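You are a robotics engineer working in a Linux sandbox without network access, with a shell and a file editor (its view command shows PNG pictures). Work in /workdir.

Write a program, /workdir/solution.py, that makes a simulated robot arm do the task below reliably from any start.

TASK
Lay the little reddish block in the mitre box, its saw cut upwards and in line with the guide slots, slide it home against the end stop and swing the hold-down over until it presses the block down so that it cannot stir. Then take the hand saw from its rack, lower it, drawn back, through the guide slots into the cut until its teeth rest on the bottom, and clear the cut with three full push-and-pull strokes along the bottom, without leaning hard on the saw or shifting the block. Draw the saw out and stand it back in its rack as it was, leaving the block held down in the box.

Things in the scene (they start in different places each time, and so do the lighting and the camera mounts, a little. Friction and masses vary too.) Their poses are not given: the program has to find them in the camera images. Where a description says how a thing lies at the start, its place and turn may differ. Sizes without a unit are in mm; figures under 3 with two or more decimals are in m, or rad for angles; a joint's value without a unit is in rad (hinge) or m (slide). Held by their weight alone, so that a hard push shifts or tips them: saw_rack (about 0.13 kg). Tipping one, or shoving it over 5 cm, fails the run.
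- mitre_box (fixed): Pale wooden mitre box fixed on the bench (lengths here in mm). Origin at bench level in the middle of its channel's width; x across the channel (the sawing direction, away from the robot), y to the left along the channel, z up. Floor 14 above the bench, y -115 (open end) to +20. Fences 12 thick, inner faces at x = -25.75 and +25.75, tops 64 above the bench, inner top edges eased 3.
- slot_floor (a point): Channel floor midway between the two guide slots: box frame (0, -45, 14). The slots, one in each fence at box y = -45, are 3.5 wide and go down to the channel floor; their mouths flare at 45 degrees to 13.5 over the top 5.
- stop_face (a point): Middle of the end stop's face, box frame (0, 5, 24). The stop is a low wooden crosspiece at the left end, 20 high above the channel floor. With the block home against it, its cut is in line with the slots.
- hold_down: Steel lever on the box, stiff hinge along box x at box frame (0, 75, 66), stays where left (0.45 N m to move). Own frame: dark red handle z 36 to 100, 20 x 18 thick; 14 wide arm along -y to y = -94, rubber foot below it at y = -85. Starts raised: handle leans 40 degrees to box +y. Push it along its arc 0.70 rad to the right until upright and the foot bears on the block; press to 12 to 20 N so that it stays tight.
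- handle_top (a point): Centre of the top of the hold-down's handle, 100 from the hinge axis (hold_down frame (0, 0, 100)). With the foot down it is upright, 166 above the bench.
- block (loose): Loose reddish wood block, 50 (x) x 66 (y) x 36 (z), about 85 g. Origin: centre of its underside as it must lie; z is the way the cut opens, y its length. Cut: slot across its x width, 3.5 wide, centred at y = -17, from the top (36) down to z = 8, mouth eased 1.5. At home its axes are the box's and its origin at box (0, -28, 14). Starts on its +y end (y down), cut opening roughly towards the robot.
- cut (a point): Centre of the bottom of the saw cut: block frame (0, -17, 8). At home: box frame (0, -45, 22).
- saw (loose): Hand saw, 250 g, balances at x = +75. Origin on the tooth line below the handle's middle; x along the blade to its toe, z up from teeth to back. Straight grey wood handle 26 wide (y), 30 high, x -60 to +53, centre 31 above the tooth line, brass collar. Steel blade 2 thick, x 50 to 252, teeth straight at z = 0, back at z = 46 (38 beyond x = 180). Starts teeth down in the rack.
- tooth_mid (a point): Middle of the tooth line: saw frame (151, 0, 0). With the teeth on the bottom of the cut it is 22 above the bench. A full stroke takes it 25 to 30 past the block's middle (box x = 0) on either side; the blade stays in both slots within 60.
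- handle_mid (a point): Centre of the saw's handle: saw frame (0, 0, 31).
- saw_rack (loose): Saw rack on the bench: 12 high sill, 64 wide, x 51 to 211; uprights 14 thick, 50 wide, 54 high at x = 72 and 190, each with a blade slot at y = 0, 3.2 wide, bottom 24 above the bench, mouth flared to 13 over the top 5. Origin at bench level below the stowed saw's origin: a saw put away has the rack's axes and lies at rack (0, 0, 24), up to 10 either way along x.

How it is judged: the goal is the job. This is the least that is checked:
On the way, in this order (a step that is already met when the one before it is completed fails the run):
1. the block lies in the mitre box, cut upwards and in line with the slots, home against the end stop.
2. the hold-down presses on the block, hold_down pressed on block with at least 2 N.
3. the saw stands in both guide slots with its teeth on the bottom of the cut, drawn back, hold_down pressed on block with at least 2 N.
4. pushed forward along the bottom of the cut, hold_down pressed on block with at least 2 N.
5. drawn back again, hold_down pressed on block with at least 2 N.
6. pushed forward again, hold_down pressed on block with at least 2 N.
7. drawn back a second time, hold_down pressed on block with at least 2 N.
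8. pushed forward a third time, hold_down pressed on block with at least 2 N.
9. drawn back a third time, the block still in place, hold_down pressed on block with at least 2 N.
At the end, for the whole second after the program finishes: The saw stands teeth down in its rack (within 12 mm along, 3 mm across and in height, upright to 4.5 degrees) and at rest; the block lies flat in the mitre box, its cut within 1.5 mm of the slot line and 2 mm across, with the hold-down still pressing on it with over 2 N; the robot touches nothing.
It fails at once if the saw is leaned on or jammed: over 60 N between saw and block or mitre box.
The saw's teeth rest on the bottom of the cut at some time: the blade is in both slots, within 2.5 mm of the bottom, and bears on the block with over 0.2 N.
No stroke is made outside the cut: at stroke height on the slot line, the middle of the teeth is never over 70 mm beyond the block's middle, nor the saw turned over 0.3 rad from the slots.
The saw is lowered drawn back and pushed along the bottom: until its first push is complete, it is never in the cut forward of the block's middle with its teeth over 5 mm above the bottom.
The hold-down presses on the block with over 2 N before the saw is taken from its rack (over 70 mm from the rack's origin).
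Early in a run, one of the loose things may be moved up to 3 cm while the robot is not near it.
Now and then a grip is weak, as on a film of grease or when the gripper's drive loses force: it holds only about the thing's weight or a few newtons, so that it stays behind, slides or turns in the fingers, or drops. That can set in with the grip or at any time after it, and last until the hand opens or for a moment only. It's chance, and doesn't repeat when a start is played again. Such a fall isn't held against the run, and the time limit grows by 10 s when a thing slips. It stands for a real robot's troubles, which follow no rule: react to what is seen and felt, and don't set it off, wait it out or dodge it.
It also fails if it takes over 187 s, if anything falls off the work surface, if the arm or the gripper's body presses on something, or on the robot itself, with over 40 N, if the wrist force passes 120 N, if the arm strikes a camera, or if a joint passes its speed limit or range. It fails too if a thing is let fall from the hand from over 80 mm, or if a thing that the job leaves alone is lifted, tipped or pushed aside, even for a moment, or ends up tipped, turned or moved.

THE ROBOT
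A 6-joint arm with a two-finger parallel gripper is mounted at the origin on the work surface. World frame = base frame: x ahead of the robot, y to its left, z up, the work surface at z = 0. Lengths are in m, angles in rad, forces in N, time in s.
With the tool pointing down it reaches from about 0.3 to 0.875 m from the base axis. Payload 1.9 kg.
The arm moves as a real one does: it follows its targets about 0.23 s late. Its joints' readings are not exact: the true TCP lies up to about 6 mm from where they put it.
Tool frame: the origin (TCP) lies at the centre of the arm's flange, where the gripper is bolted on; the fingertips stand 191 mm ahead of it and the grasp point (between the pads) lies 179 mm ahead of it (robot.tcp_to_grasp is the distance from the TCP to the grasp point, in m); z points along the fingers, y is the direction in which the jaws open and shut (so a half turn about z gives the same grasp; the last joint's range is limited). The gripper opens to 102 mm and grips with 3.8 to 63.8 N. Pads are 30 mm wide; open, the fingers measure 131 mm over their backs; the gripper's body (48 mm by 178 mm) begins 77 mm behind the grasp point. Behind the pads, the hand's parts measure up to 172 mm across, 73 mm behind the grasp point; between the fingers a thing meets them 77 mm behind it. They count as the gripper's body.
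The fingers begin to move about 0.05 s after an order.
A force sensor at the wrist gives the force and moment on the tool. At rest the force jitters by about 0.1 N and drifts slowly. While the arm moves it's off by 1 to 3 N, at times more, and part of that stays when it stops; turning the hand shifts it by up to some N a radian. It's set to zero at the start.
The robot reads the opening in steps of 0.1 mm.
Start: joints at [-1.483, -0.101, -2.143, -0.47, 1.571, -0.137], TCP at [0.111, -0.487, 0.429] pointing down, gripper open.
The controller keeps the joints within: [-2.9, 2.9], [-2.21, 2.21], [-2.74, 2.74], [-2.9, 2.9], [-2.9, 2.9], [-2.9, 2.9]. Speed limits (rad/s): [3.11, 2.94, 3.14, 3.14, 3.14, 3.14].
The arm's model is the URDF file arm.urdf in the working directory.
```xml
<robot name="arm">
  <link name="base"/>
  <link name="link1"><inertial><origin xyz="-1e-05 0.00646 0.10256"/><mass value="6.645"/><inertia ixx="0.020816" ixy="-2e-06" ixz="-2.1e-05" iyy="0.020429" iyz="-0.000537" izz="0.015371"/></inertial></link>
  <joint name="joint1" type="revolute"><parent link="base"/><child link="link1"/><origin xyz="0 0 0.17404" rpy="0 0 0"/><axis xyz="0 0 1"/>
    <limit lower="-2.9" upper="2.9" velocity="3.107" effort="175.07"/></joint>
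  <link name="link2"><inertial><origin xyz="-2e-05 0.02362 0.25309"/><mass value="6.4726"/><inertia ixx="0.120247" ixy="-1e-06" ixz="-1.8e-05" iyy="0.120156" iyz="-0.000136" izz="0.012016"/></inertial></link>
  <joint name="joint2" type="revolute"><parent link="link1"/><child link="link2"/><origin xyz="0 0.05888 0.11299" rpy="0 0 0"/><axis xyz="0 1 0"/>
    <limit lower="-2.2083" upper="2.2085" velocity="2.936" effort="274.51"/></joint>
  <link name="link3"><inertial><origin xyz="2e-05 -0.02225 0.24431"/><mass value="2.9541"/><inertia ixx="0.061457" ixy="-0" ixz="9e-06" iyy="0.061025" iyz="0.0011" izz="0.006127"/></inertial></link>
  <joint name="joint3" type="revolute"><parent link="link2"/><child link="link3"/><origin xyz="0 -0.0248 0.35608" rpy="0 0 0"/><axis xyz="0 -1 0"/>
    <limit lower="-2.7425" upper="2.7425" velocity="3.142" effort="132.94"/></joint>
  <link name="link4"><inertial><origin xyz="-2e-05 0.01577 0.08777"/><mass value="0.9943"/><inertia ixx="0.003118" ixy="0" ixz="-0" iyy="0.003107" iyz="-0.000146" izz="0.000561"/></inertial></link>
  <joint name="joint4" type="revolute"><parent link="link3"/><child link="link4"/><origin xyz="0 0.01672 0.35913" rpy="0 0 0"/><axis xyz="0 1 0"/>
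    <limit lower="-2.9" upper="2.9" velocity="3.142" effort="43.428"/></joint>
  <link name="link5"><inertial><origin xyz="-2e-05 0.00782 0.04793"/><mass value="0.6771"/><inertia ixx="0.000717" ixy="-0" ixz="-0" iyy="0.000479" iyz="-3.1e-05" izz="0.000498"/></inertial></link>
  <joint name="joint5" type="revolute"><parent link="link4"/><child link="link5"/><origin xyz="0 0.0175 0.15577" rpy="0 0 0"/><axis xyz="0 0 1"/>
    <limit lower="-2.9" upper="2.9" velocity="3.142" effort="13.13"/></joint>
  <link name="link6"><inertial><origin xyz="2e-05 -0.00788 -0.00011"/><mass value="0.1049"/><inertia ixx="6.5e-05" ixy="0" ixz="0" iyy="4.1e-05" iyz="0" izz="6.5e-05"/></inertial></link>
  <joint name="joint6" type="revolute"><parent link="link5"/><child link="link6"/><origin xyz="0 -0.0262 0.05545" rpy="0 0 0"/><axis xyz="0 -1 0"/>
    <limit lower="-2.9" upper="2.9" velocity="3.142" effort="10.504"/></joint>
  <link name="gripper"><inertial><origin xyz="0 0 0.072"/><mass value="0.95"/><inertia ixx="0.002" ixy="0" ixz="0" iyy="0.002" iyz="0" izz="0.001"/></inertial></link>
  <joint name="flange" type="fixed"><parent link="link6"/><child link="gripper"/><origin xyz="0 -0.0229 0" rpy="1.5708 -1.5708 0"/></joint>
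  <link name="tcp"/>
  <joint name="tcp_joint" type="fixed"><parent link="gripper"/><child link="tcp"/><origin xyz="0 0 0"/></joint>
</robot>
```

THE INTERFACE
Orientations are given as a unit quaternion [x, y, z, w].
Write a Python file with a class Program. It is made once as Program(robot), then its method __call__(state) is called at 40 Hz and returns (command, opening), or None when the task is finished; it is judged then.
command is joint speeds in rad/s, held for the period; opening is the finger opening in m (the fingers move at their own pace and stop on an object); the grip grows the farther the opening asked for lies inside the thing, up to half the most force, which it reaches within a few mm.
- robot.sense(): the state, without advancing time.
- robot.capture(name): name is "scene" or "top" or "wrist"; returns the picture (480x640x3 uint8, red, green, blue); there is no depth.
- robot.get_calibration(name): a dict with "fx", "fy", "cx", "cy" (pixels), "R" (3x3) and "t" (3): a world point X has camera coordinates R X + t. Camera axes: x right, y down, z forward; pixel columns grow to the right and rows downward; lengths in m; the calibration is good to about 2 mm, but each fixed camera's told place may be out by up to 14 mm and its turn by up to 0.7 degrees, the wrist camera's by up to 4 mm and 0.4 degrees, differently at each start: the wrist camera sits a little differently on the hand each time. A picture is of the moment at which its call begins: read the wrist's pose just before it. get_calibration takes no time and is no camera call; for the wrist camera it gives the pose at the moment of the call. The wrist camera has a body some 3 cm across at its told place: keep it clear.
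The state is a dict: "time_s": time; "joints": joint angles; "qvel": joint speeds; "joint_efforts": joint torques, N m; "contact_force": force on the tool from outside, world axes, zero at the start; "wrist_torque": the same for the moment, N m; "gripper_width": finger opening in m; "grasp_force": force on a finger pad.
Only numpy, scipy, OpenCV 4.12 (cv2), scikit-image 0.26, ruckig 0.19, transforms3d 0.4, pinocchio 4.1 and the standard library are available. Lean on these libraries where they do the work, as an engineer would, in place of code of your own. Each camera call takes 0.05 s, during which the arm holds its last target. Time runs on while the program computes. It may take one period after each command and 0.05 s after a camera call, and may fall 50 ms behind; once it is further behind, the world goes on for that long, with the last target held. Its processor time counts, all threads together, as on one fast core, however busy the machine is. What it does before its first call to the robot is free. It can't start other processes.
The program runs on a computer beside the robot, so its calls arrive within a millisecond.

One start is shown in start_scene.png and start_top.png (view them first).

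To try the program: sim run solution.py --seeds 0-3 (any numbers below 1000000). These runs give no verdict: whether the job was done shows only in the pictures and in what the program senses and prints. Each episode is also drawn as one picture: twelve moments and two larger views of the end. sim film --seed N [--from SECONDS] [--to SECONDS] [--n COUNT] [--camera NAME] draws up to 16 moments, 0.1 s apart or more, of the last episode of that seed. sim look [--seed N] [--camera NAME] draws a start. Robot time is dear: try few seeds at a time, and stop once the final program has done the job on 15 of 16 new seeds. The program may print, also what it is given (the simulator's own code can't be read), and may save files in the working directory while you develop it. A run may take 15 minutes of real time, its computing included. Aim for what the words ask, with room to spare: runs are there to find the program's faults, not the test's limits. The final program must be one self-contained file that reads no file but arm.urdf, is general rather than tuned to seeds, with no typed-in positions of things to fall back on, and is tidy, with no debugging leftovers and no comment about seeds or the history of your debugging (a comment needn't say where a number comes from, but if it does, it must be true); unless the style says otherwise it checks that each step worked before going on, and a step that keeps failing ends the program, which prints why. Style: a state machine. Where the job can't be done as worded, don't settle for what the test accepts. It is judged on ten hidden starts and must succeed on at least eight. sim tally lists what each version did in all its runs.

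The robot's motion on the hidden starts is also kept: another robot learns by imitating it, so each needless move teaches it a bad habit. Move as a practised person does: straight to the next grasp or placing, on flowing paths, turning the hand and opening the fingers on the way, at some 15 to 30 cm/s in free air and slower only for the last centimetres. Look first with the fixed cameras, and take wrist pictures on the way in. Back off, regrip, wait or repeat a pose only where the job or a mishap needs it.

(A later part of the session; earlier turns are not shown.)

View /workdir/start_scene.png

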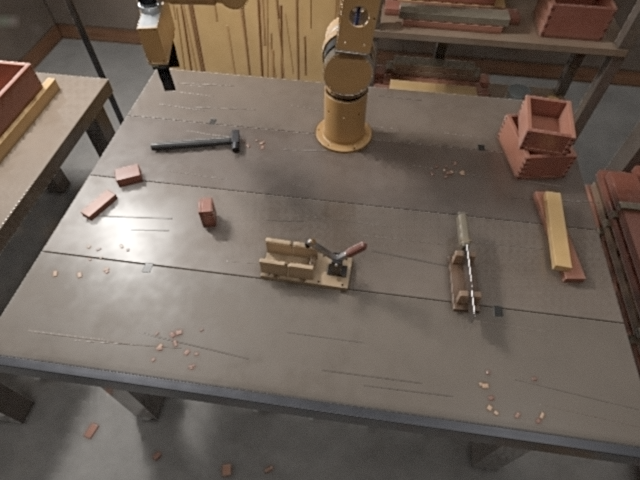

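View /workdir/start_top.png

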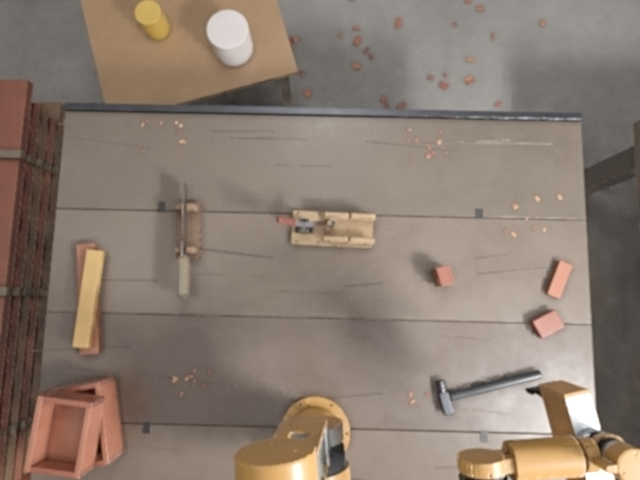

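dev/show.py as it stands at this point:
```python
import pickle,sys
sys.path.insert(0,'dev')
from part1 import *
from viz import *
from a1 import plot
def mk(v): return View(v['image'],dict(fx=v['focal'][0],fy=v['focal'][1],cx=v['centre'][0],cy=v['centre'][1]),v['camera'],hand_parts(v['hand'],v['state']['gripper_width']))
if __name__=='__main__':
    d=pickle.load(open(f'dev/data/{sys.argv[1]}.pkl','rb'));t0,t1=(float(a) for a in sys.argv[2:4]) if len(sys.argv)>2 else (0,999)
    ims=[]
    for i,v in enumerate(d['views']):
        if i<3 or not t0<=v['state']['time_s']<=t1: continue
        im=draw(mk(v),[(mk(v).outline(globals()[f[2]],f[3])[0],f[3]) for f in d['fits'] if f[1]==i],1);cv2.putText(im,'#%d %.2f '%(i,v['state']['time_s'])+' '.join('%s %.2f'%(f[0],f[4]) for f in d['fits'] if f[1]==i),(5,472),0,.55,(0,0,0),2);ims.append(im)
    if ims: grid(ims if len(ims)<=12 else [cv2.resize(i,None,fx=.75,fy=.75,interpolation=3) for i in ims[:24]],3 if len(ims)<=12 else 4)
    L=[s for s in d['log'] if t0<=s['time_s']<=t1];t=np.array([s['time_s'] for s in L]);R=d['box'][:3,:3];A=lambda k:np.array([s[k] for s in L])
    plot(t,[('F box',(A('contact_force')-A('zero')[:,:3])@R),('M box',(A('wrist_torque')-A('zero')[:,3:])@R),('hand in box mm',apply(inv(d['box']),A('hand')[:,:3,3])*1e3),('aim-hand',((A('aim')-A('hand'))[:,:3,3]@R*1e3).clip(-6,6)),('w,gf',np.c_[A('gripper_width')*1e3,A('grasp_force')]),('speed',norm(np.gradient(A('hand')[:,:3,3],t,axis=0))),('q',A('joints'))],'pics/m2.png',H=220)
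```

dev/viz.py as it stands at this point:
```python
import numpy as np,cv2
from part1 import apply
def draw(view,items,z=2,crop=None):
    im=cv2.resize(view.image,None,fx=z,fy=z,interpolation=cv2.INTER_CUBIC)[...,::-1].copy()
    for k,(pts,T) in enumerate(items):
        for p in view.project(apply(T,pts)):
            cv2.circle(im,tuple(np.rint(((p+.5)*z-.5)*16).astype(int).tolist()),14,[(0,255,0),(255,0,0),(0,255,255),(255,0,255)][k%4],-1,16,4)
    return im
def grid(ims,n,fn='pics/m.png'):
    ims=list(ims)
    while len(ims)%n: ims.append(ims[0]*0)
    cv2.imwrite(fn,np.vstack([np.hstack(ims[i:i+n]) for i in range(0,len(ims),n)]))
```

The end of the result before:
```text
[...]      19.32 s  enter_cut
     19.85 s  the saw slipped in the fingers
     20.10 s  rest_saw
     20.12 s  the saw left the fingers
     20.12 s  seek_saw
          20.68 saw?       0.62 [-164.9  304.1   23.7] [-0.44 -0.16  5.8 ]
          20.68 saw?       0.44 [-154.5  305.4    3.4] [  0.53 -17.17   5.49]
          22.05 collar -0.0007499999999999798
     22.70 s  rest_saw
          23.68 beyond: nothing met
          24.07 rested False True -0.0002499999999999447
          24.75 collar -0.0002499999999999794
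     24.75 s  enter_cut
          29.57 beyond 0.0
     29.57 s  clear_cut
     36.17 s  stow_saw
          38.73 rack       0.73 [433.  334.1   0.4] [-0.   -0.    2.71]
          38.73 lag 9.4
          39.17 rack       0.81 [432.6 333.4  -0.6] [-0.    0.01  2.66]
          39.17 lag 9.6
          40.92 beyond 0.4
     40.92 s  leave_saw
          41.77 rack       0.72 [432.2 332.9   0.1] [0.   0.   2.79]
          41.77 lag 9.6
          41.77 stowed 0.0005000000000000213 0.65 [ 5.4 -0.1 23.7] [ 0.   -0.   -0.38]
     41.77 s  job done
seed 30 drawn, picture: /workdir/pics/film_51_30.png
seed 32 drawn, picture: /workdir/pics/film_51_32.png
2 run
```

```bash
cd /workdir && python3 - <<'E'
import pickle,numpy as np
for n in('r_31','r_32'):
    d=pickle.load(open(f'dev/data/{n}.pkl','rb'));t0=[t for t,s in d['said'] if s=='enter_cut'][0]
    print(n)
    for s in d['log']:
        if t0-.3<s['time_s']<t0+.9 and round(s['time_s']*40)%2==0: print('%.2f w %.1f gf %.1f z %.1f'%(s['time_s']-t0,s['gripper_width']*1e3,s['grasp_force'],s['hand'][2,3]*1e3),np.round(s['contact_force'],1))
E
python3 dev/show.py r_30 1 13.5
```

View /workdir/pics/m2.png

View /workdir/pics/m.png

```text
r_31
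-0.27 w 44.0 gf 0.0 z 57.1 [-2.1  0.4 -0.5]
-0.22 w 44.0 gf 0.0 z 55.5 [-1.8  0.1 -0.2]
-0.17 w 44.0 gf 0.0 z 55.1 [-1.7 -0.  -0.3]
-0.12 w 41.8 gf 0.0 z 55.4 [-1.8  0.  -0.2]
-0.07 w 31.9 gf 0.0 z 55.7 [-1.9  0.2  0.2]
-0.02 w 26.0 gf 31.7 z 55.9 [-2.7 -0.  -0.2]
0.08 w 26.0 gf 31.7 z 55.9 [-2.6  0.1 -0.3]
0.12 w 26.0 gf 31.7 z 55.9 [-2.5  0.1 -0.6]
0.18 w 26.0 gf 8.1 z 55.9 [-2.4  0.2 -0.4]
0.23 w 26.0 gf 5.2 z 56.0 [-2.   0.1 -0.8]
0.28 w 26.0 gf 5.0 z 56.3 [-1.5  0.2 -0.7]
0.33 w 26.0 gf 4.9 z 57.3 [-1.3  1.4 -1.3]
0.38 w 26.0 gf 4.9 z 59.6 [-1.5  1.3 -1. ]
0.43 w 26.0 gf 4.9 z 63.2 [-1.4  1.7 -0.7]
0.48 w 26.0 gf 4.9 z 68.2 [-1.6  1.1 -0.9]
0.53 w 26.0 gf 4.9 z 74.1 [-2.5 -0.  -1.4]
0.62 w 15.7 gf 0.0 z 88.8 [-2.1  0.7 -0.6]
0.68 w 12.7 gf 0.0 z 96.7 [-1.8  0.4  0.3]
0.73 w 11.5 gf 0.0 z 103.5 [-1.6  0.   0.2]
0.78 w 11.2 gf 0.0 z 109.0 [-1.3 -0.8  0.2]
0.83 w 11.1 gf 0.0 z 112.5 [-1.9 -0.6  0.7]
0.88 w 13.2 gf 0.0 z 113.6 [-1.6 -0.4  0.8]
r_32
-0.27 w 44.0 gf 0.0 z 58.3 [ 1.1  0.8 -1. ]
-0.22 w 44.0 gf 0.0 z 56.7 [ 1.4  0.5 -0.6]
-0.18 w 44.0 gf 0.0 z 56.2 [ 1.4  0.5 -0.2]
-0.12 w 41.8 gf 0.0 z 56.4 [1.4 0.7 0.2]
-0.07 w 31.9 gf 0.0 z 56.6 [1.3 0.8 0.2]
-0.02 w 25.9 gf 31.9 z 56.7 [0.5 0.5 0.4]
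0.07 w 25.9 gf 31.9 z 56.7 [0.4 0.3 0.6]
0.12 w 25.9 gf 31.9 z 56.7 [0.3 0.2 0.6]
0.18 w 26.0 gf 14.1 z 56.7 [1.  0.4 0. ]
0.23 w 26.0 gf 12.2 z 56.8 [ 1.1  0.6 -0.9]
0.28 w 26.0 gf 12.0 z 57.1 [ 1.6  0.9 -1.1]
0.32 w 26.0 gf 12.0 z 58.2 [ 1.3  0.9 -1.5]
0.38 w 26.0 gf 12.0 z 60.5 [ 1.3  1.4 -1.7]
0.43 w 26.0 gf 12.0 z 64.1 [ 1.1  1.4 -1.8]
0.48 w 26.0 gf 12.0 z 68.9 [ 0.4  1.1 -1.5]
0.53 w 25.9 gf 12.0 z 74.7 [ 0.1  0.8 -2.1]
0.62 w 15.2 gf 0.0 z 89.3 [1.  0.8 0.6]
0.68 w 12.4 gf 0.0 z 97.3 [2.1 1.  1.3]
0.73 w 11.5 gf 0.0 z 104.1 [ 0.5 -0.1  0.4]
0.78 w 11.2 gf 0.0 z 109.7 [1.5 0.  0.5]
0.82 w 11.1 gf 0.0 z 113.3 [1.2 0.6 1.3]
0.88 w 13.2 gf 0.0 z 114.5 [1.1 0.5 1. ]
```

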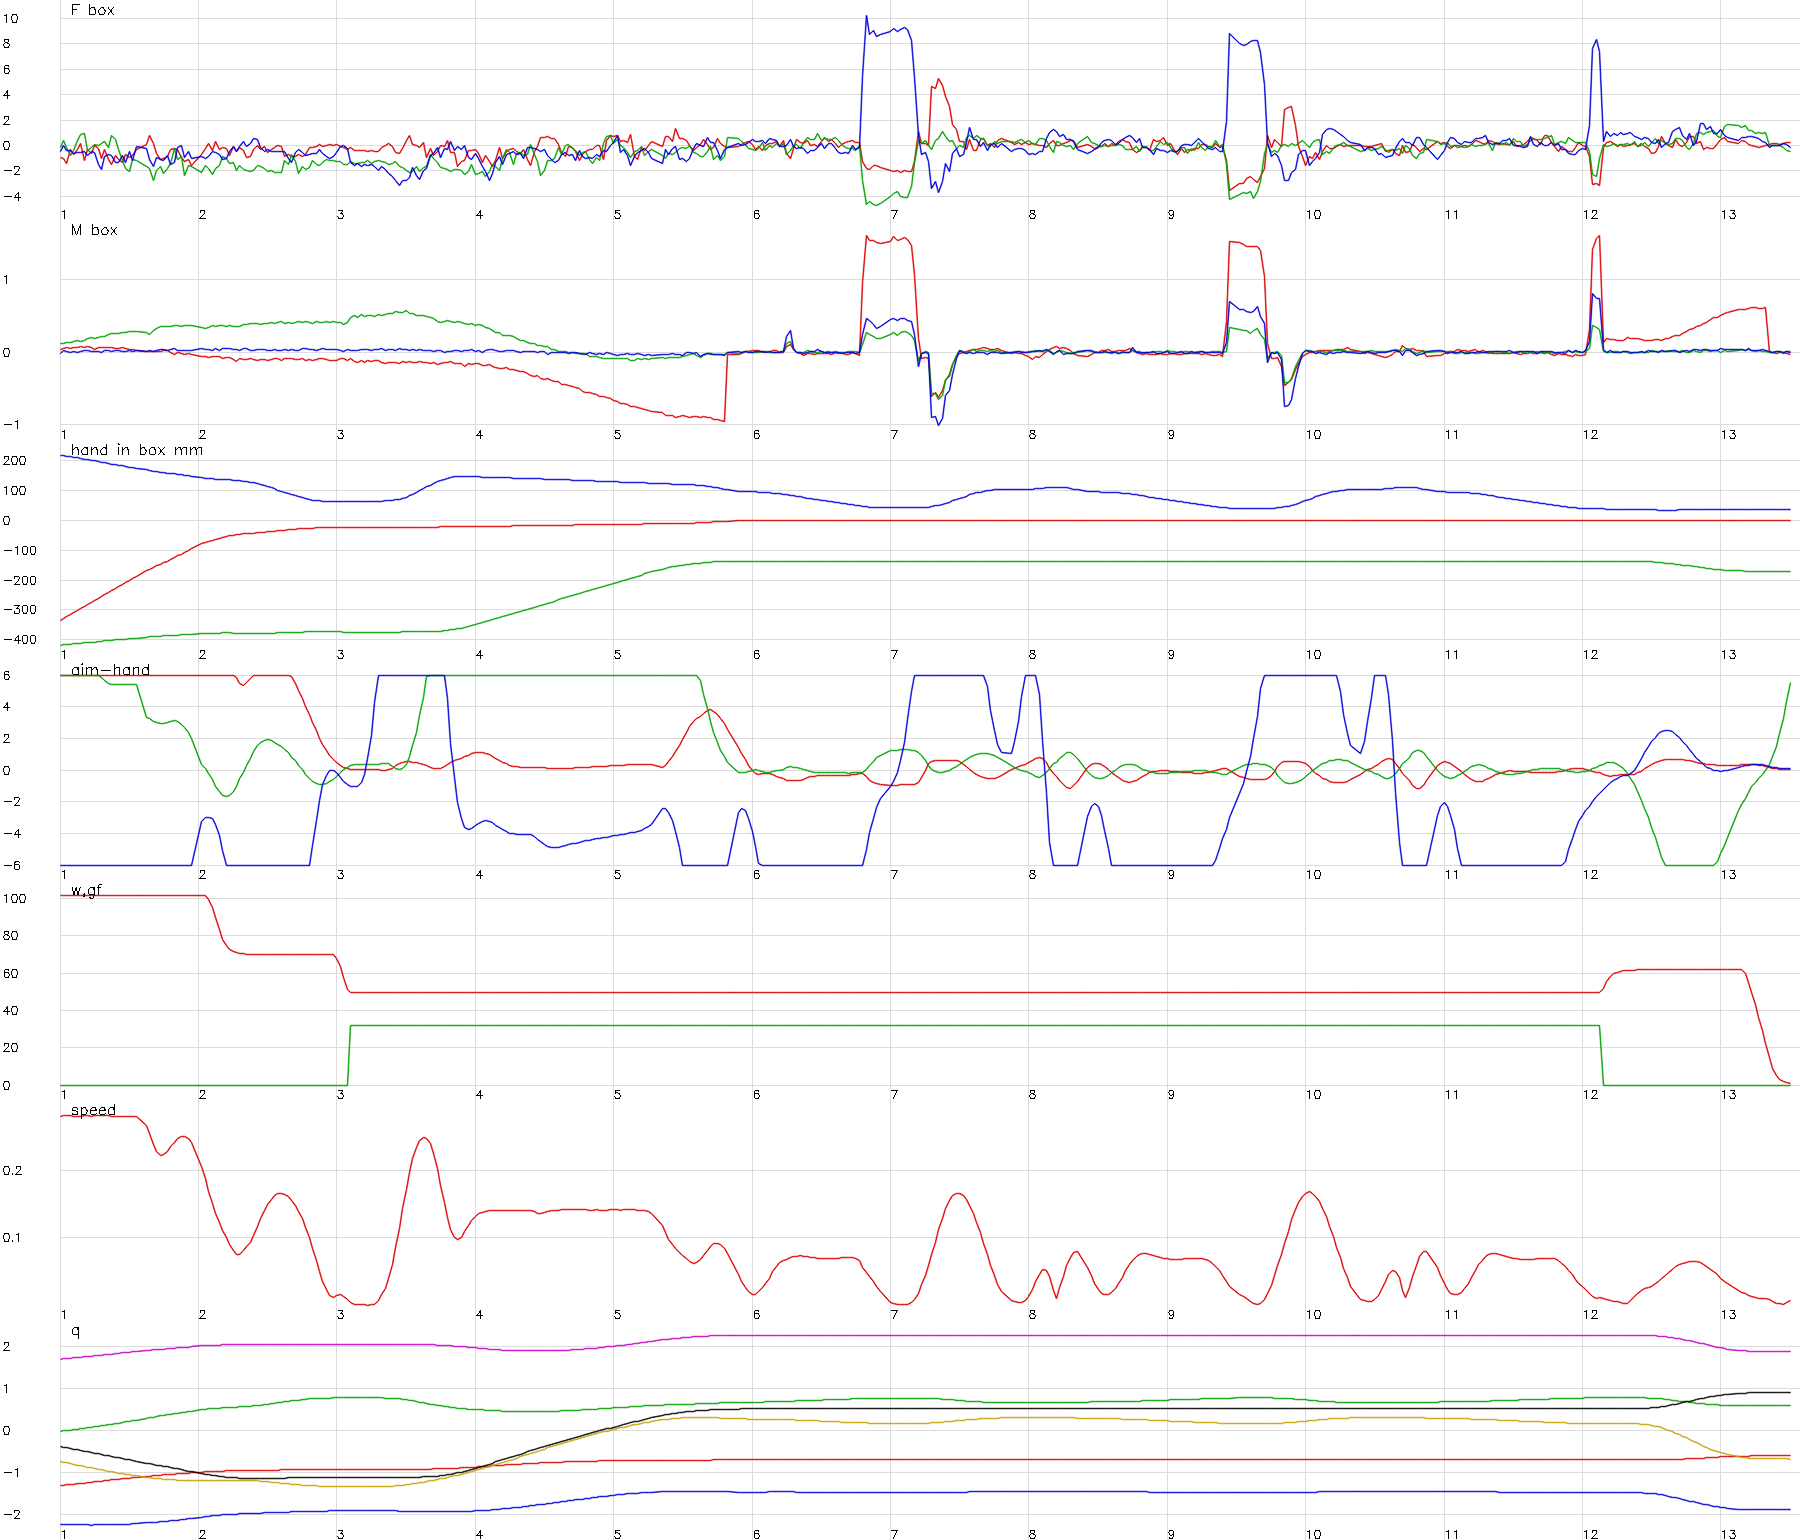

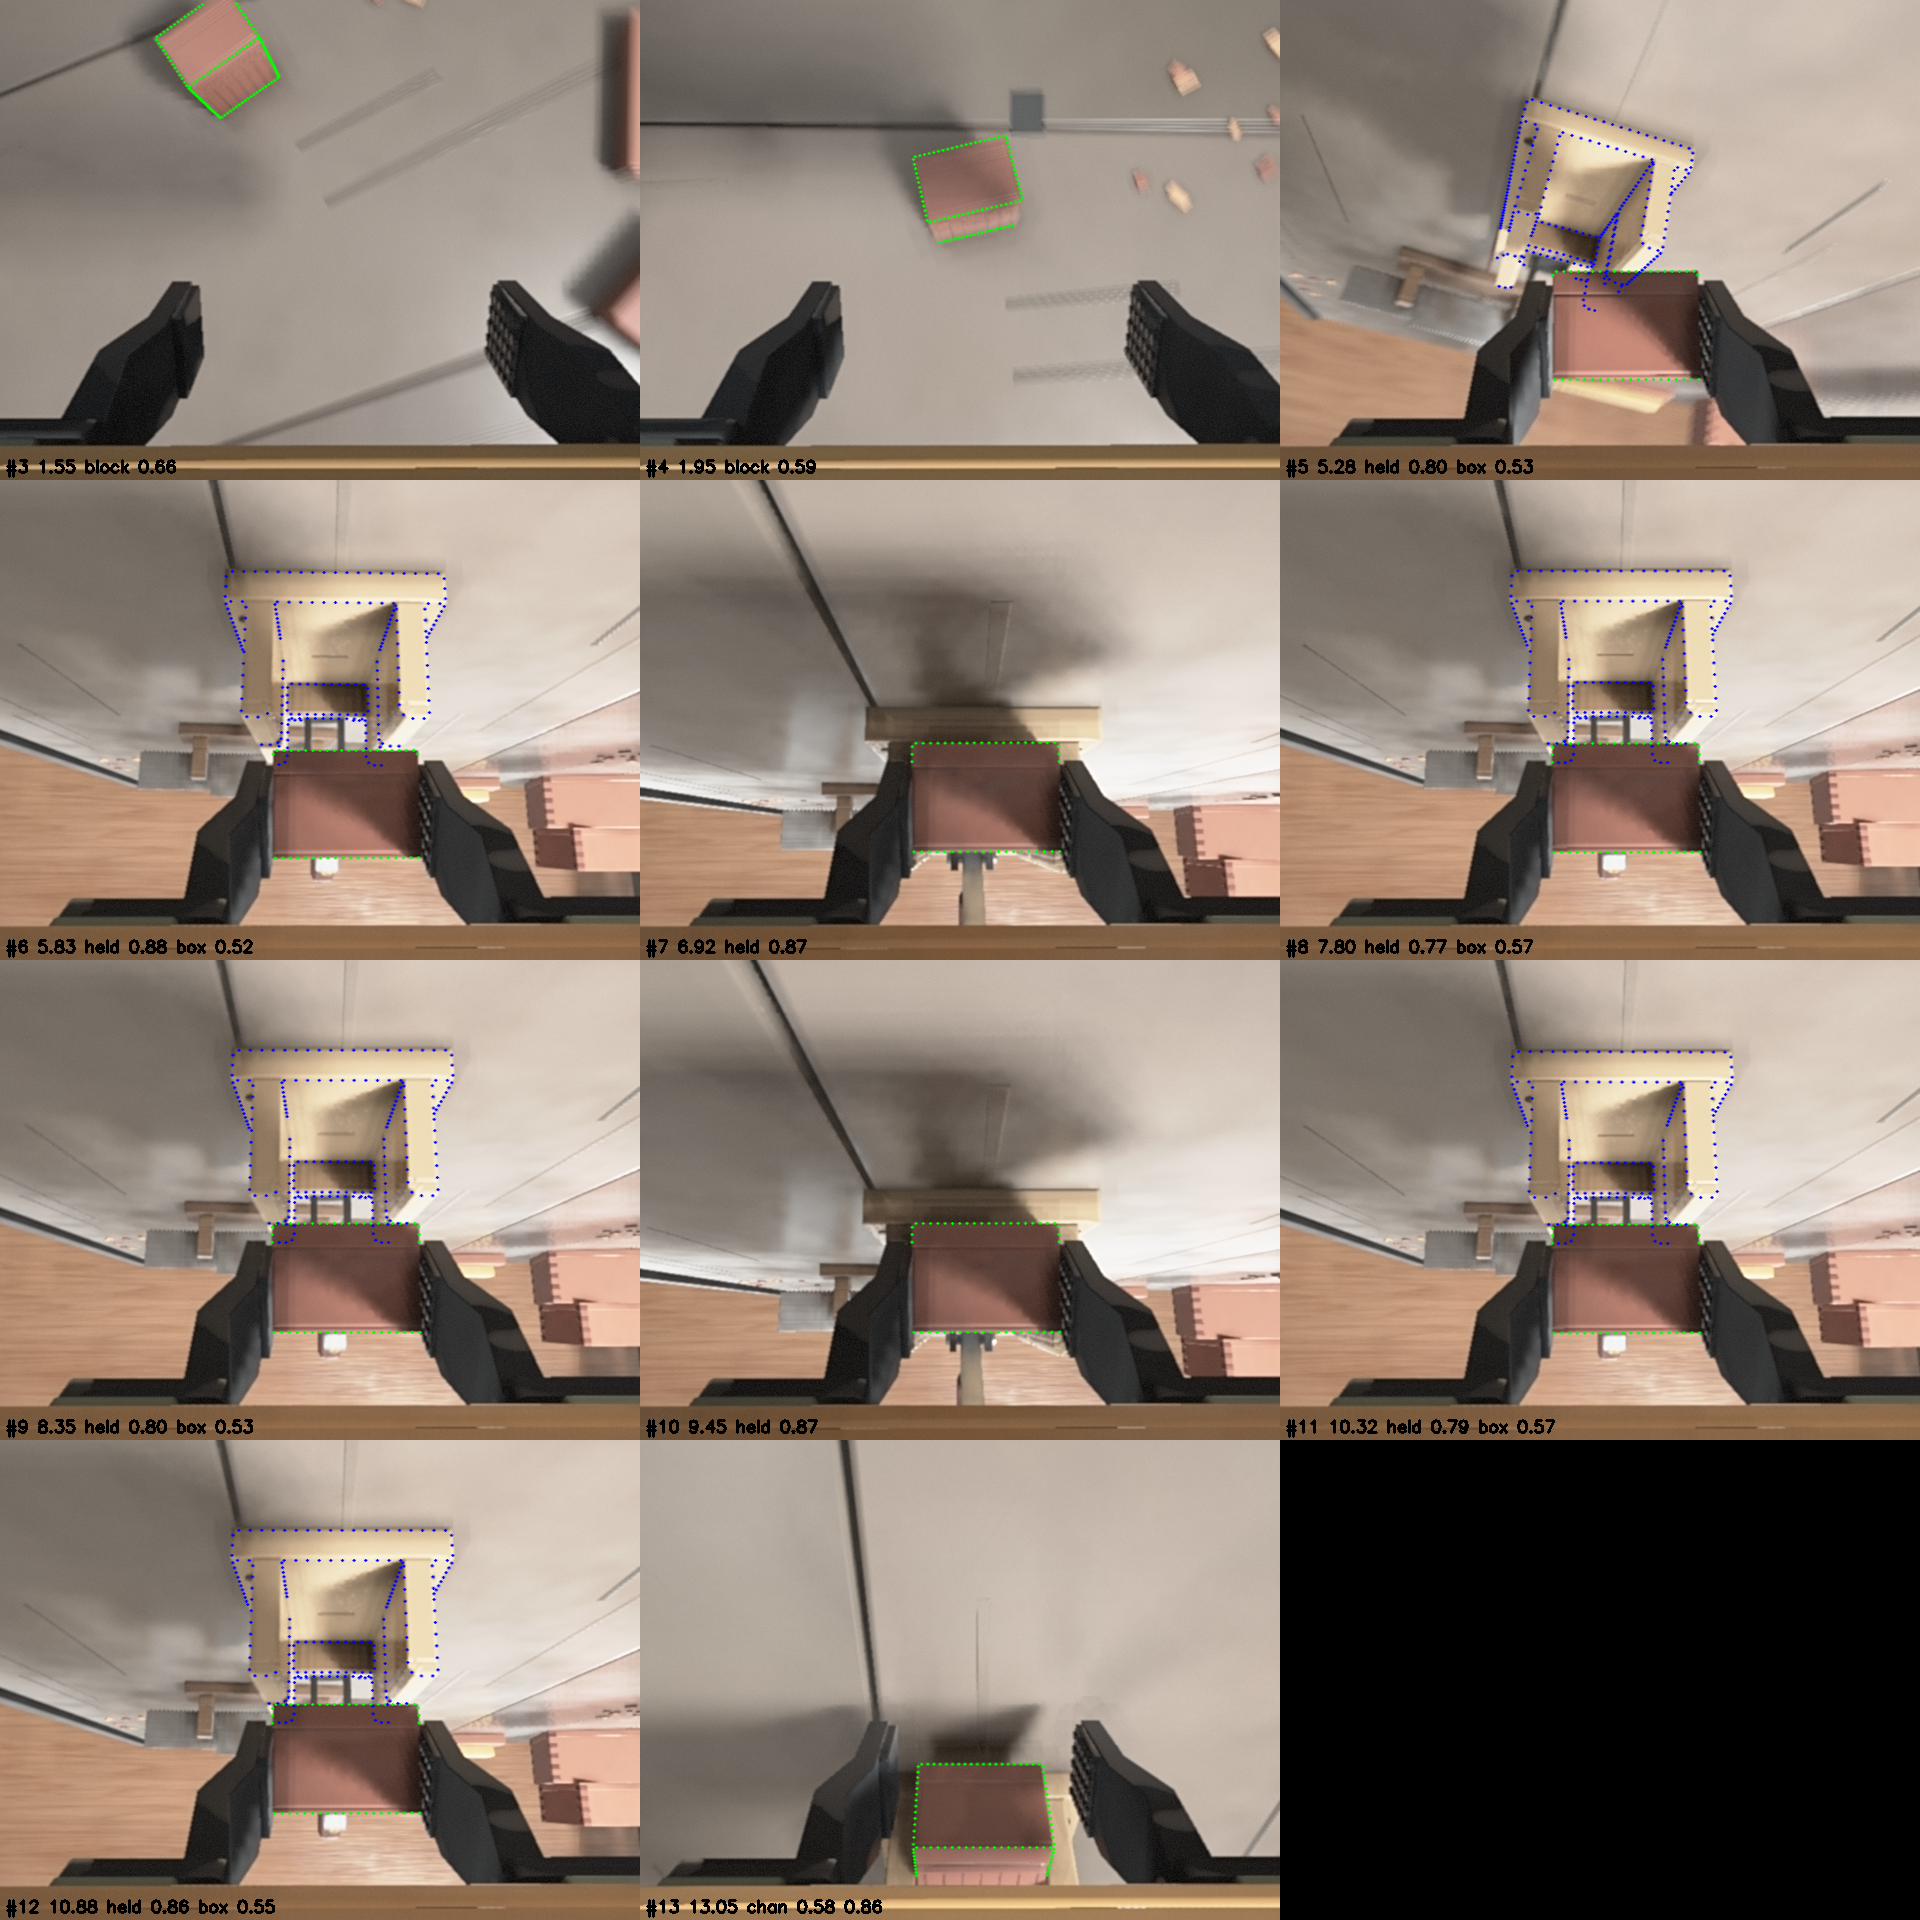

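```bash
cd /workdir && sim film --seed 30 --from 2.8 --to 7.3 --n 16; python3 - <<'E'
import pickle,numpy as np,sys
sys.path.insert(0,'dev')
from full import *
np.set_printoptions(precision=2,suppress=True,linewidth=200)
d=pickle.load(open(f'dev/data/r_30.pkl','rb'));R=d['box'][:3,:3]
for s in d['log']:
    if 6.1<s['time_s']<7.6:
        H=inv(d['box'])@s['hand'];print('%.3f'%s['time_s'],H[:3,3]*1e3,H[:3,2],(s['contact_force']-s['zero'][:3])@R,(s['wrist_torque']-s['zero'][3:])@R,s['gripper_width'])
E
grep -h -B1 -A1 "beyond" dev/all_runs.txt | grep -B1 chan | grep beyond | awk '{printf "%s ",$3}'
```

```text
picture: /workdir/pics/part_4_30.png
6.125 [  -0.18 -136.77   92.91] [ 0.    0.86 -0.5 ] [0.14 0.01 0.57] [ 0.   -0.    0.01] 0.049839
6.150 [  -0.11 -136.82   91.8 ] [ 0.    0.86 -0.5 ] [ 0.18 -0.17  0.5 ] [ 0.03 -0.   -0.01] 0.049839
6.175 [  -0.02 -136.87   90.46] [ 0.    0.86 -0.5 ] [0.33 0.16 0.36] [ 0.02 -0.   -0.01] 0.049839
6.200 [   0.03 -136.92   88.92] [ 0.    0.86 -0.5 ] [-0.1  -0.06 -0.07] [-0.    0.01  0.  ] 0.049839
6.225 [   0.12 -136.99   87.32] [ 0.    0.86 -0.5 ] [ 0.38  0.14 -0.1 ] [-0.01  0.01  0.02] 0.049839
6.250 [   0.22 -137.1    85.65] [ 0.    0.86 -0.5 ] [-0.64 -0.67  0.02] [0.09 0.11 0.22] 0.049839
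6.275 [   0.23 -137.12   83.92] [ 0.    0.86 -0.5 ] [-0.99 -0.37  0.46] [0.11 0.14 0.3 ] 0.049839
6.300 [   0.22 -137.09   82.13] [ 0.    0.86 -0.5 ] [-0.24  0.   -0.05] [0.03 0.05 0.05] 0.049839
6.325 [   0.21 -137.07   80.32] [ 0.    0.86 -0.5 ] [ 0.45  0.09 -0.23] [-0.01 -0.   -0.  ] 0.049839
6.350 [   0.19 -137.02   78.5 ] [ 0.    0.86 -0.5 ] [ 0.26 -0.2  -0.18] [-0.02  0.   -0.  ] 0.049839
6.375 [   0.12 -136.97   76.68] [ 0.    0.86 -0.5 ] [ 0.12  0.21 -0.23] [-0.04 -0.01 -0.01] 0.049839
6.400 [   0.05 -136.9    74.89] [ 0.    0.86 -0.5 ] [ 0.4   0.61 -0.6 ] [-0.02  0.02 -0.  ] 0.049839
6.425 [  -0.01 -136.85   73.1 ] [ 0.    0.86 -0.5 ] [ 0.01  0.48 -0.42] [-0.02  0.01  0.01] 0.049839
6.450 [  -0.06 -136.8    71.34] [ 0.    0.86 -0.5 ] [ 0.1   0.44 -0.38] [-0.03 -0.01  0.02] 0.049839
6.475 [  -0.09 -136.78   69.6 ] [ 0.    0.87 -0.5 ] [-0.1   0.92 -0.16] [-0.02 -0.    0.03] 0.049839
6.500 [  -0.1  -136.78   67.87] [ 0.    0.87 -0.5 ] [0.29 0.41 0.16] [-0.02  0.01  0.01] 0.049839
6.525 [  -0.11 -136.76   66.14] [ 0.    0.87 -0.5 ] [ 0.63  0.52 -0.26] [-0.02 -0.01 -0.  ] 0.049839
6.550 [  -0.1  -136.77   64.42] [ 0.    0.86 -0.5 ] [0.34 0.49 0.13] [-0.02  0.01 -0.  ] 0.049839
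6.575 [  -0.1  -136.78   62.69] [ 0.    0.86 -0.5 ] [0.5  0.47 0.17] [-0.03 -0.01 -0.01] 0.049839
6.600 [  -0.1  -136.77   60.95] [ 0.    0.86 -0.5 ] [ 0.13  0.64 -0.21] [-0.01  0.01  0.  ] 0.049839
6.625 [  -0.09 -136.77   59.22] [ 0.    0.86 -0.5 ] [-0.14  0.35 -0.59] [-0.02  0.   -0.  ] 0.049839
6.650 [  -0.1  -136.77   57.48] [ 0.    0.86 -0.5 ] [ 0.09  0.08 -0.62] [-0.01  0.   -0.02] 0.049839
6.675 [  -0.09 -136.77   55.73] [ 0.    0.86 -0.5 ] [ 0.21 -0.18 -0.56] [-0.03 -0.01 -0.  ] 0.049839
6.700 [  -0.1  -136.76   53.98] [ 0.    0.86 -0.5 ] [ 0.28 -0.21 -0.62] [-0.03  0.01 -0.  ] 0.049839
6.725 [  -0.11 -136.77   52.23] [ 0.    0.86 -0.5 ] [ 0.39 -0.22 -0.03] [-0.01  0.   -0.01] 0.049839
6.750 [  -0.14 -136.77   50.49] [ 0.    0.87 -0.5 ] [ 0.27 -0.4  -0.33] [-0.02  0.01 -0.01] 0.049839
6.775 [  -0.19 -136.78   48.8 ] [ 0.    0.87 -0.5 ] [ 0.27  0.02 -0.16] [-0.04  0.   -0.01] 0.049839
6.800 [  -0.23 -136.77   47.21] [ 0.    0.87 -0.5 ] [-1.23 -2.75  5.44] [0.96 0.1  0.24] 0.049839
6.825 [  -0.04 -136.98   46.01] [ 0.    0.87 -0.5 ] [-1.78 -4.63 10.25] [1.61 0.27 0.47] 0.049839
6.850 [   0.12 -137.24   44.89] [ 0.01  0.87 -0.5 ] [-1.86 -4.4   8.69] [1.55 0.25 0.44] 0.049839
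6.875 [   0.22 -137.51   43.98] [ 0.01  0.86 -0.5 ] [-1.58 -4.64  9.  ] [1.55 0.22 0.38] 0.049839
6.900 [   0.26 -137.73   43.23] [ 0.01  0.86 -0.5 ] [-1.58 -4.68  8.57] [1.51 0.19 0.32] 0.049839
6.925 [   0.29 -137.89   42.69] [ 0.01  0.86 -0.5 ] [-1.75 -4.54  8.69] [1.5  0.19 0.36] 0.049839
7.000 [   0.31 -138.17   42.01] [ 0.01  0.86 -0.5 ] [-2.   -4.04  8.93] [1.53 0.25 0.45] 0.049839
7.025 [   0.3  -138.19   41.94] [ 0.01  0.86 -0.5 ] [-2.04 -3.78  9.18] [1.6  0.27 0.47] 0.049839
7.050 [   0.3  -138.21   41.91] [ 0.01  0.86 -0.5 ] [-1.94 -3.64  8.93] [1.54 0.24 0.43] 0.049839
7.075 [   0.29 -138.22   41.88] [ 0.01  0.86 -0.5 ] [-2.11 -4.01  9.12] [1.55 0.28 0.47] 0.049839
7.100 [   0.3  -138.22   41.88] [ 0.01  0.86 -0.5 ] [-1.97 -4.07  9.25] [1.58 0.29 0.47] 0.049839
7.125 [   0.29 -138.22   41.87] [ 0.01  0.86 -0.5 ] [-2.03 -4.09  9.15] [1.56 0.27 0.44] 0.049839
7.150 [   0.29 -138.21   41.9 ] [ 0.01  0.86 -0.5 ] [-2.02 -3.21  8.22] [1.47 0.24 0.42] 0.049839
7.175 [   0.29 -138.18   42.03] [ 0.01  0.86 -0.5 ] [-1.23 -1.36  5.37] [1.07 0.16 0.24] 0.049839
7.200 [   0.19 -138.08   42.3 ] [ 0.01  0.86 -0.5 ] [1.11 0.37 0.82] [ 0.19 -0.11 -0.2 ] 0.049839
7.225 [  -0.14 -137.86   42.73] [ 0.01  0.86 -0.5 ] [ 0.19  0.17 -0.68] [-0.09 -0.02 -0.01] 0.049839
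7.250 [  -0.58 -137.55   43.48] [ 0.01  0.87 -0.5 ] [ 0.13  0.37 -0.59] [-0.08  0.01  0.  ] 0.049839
7.275 [  -0.97 -137.23   44.64] [ 0.    0.87 -0.5 ] [-0.02 -0.02 -1.24] [-0.08  0.   -0.01] 0.049839
7.300 [  -1.13 -136.96   46.28] [ 0.    0.87 -0.5 ] [ 4.65 -0.32 -3.36] [-0.61 -0.57 -0.91] 0.049839
7.325 [  -1.14 -136.83   48.38] [ 0.    0.87 -0.5 ] [ 4.51  0.4  -2.84] [-0.56 -0.57 -0.89] 0.049839
7.350 [  -1.16 -136.75   50.92] [ 0.    0.87 -0.5 ] [ 5.23  0.56 -3.69] [-0.63 -0.65 -1.01] 0.049839
7.375 [  -1.15 -136.76   53.94] [ 0.    0.87 -0.5 ] [ 4.7   1.1  -2.84] [-0.53 -0.59 -0.92] 0.049839
7.400 [  -1.14 -136.81   57.37] [ 0.    0.87 -0.5 ] [ 3.82  0.68 -1.42] [-0.39 -0.37 -0.6 ] 0.049839
7.425 [  -1.13 -136.88   61.11] [ 0.    0.87 -0.5 ] [ 3.07  0.29 -2.04] [-0.31 -0.34 -0.52] 0.049839
7.450 [  -1.12 -137.01   65.09] [ 0.    0.87 -0.5 ] [ 1.67  0.4  -0.66] [-0.17 -0.16 -0.3 ] 0.049839
7.475 [  -1.08 -137.15   69.19] [ 0.    0.87 -0.5 ] [ 1.26 -0.25 -0.22] [-0.07 -0.04 -0.09] 0.049839
7.500 [  -1.01 -137.29   73.35] [ 0.    0.87 -0.5 ] [ 0.34  0.04 -0.85] [-0.02  0.03  0.02] 0.049839
7.525 [  -0.84 -137.43   77.48] [ 0.    0.87 -0.5 ] [ 0.33 -0.13 -0.69] [-0.01  0.01 -0.01] 0.049839
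7.550 [  -0.65 -137.56   81.48] [ 0.    0.86 -0.5 ] [-0.28  0.6   0.21] [ 0.    0.   -0.01] 0.049839
7.575 [  -0.47 -137.71   85.29] [ 0.    0.86 -0.5 ] [0.5  0.76 1.38] [ 0.02  0.01 -0.  ] 0.049839
0.6 1.9 0.7 1.2 0.5 0.9 -3.2 1.8 1.2 0.5 -4.1 1.5
```

View /workdir/pics/part_4_30.png

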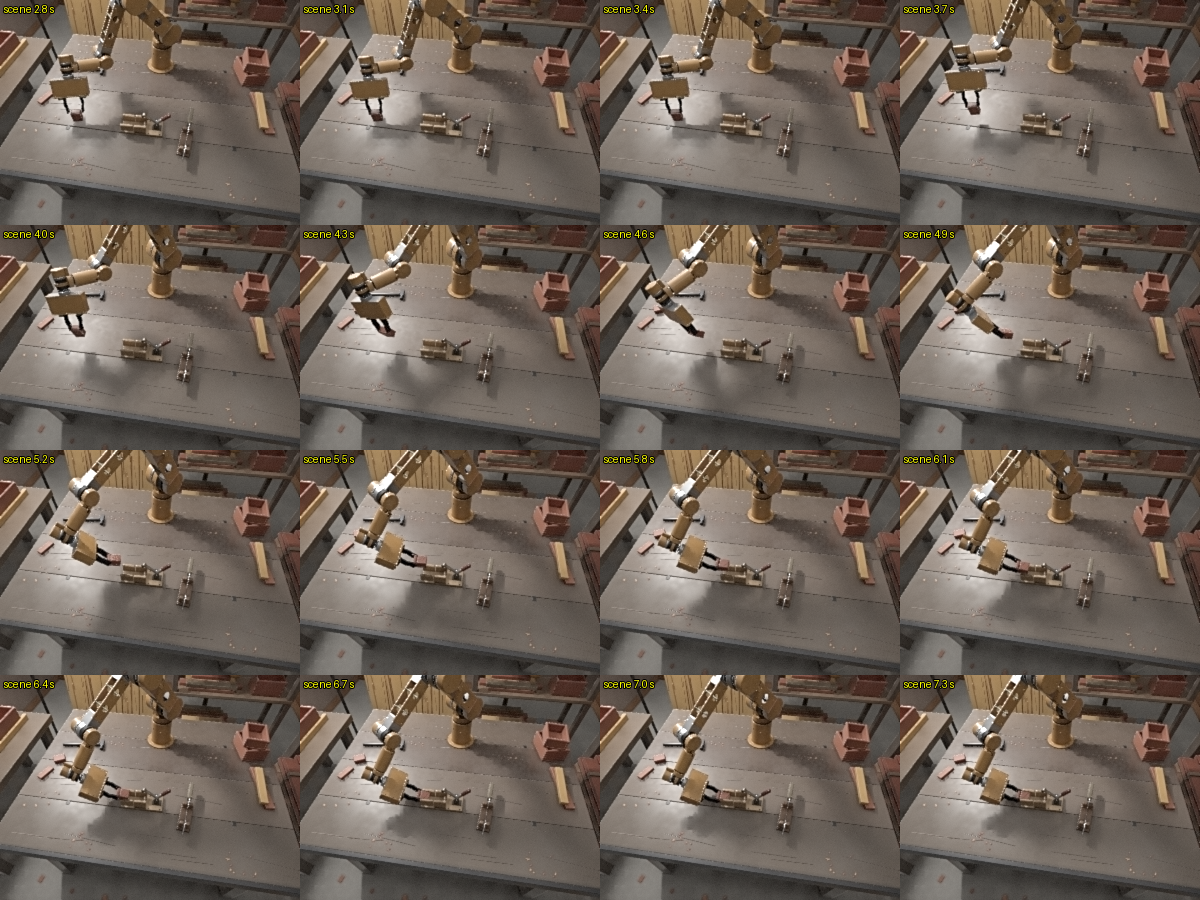

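```bash
cd /workdir && python3 - <<'E'
import pickle,numpy as np,sys,cv2
sys.path.insert(0,'dev')
from viz import grid
d=pickle.load(open(f'dev/data/r_30.pkl','rb'));e=pickle.load(open(f'dev/data/r_32.pkl','rb'));f=pickle.load(open(f'dev/data/r_31.pkl','rb'))
ims=[d['views'][i]['image'] for i in(5,6,8,12)]+[e['views'][6]['image'],f['views'][6]['image']]
grid([cv2.resize(i[230:420,230:460,::-1],None,fx=2.7,fy=2.7,interpolation=2) for i in ims],3)
E
sim film --seed 30 --from 2.7 --to 4.2 --n 16 --camera wrist
```

View /workdir/pics/m.png

View /workdir/pics/part_5_30.png

```text
picture: /workdir/pics/part_5_30.png
```

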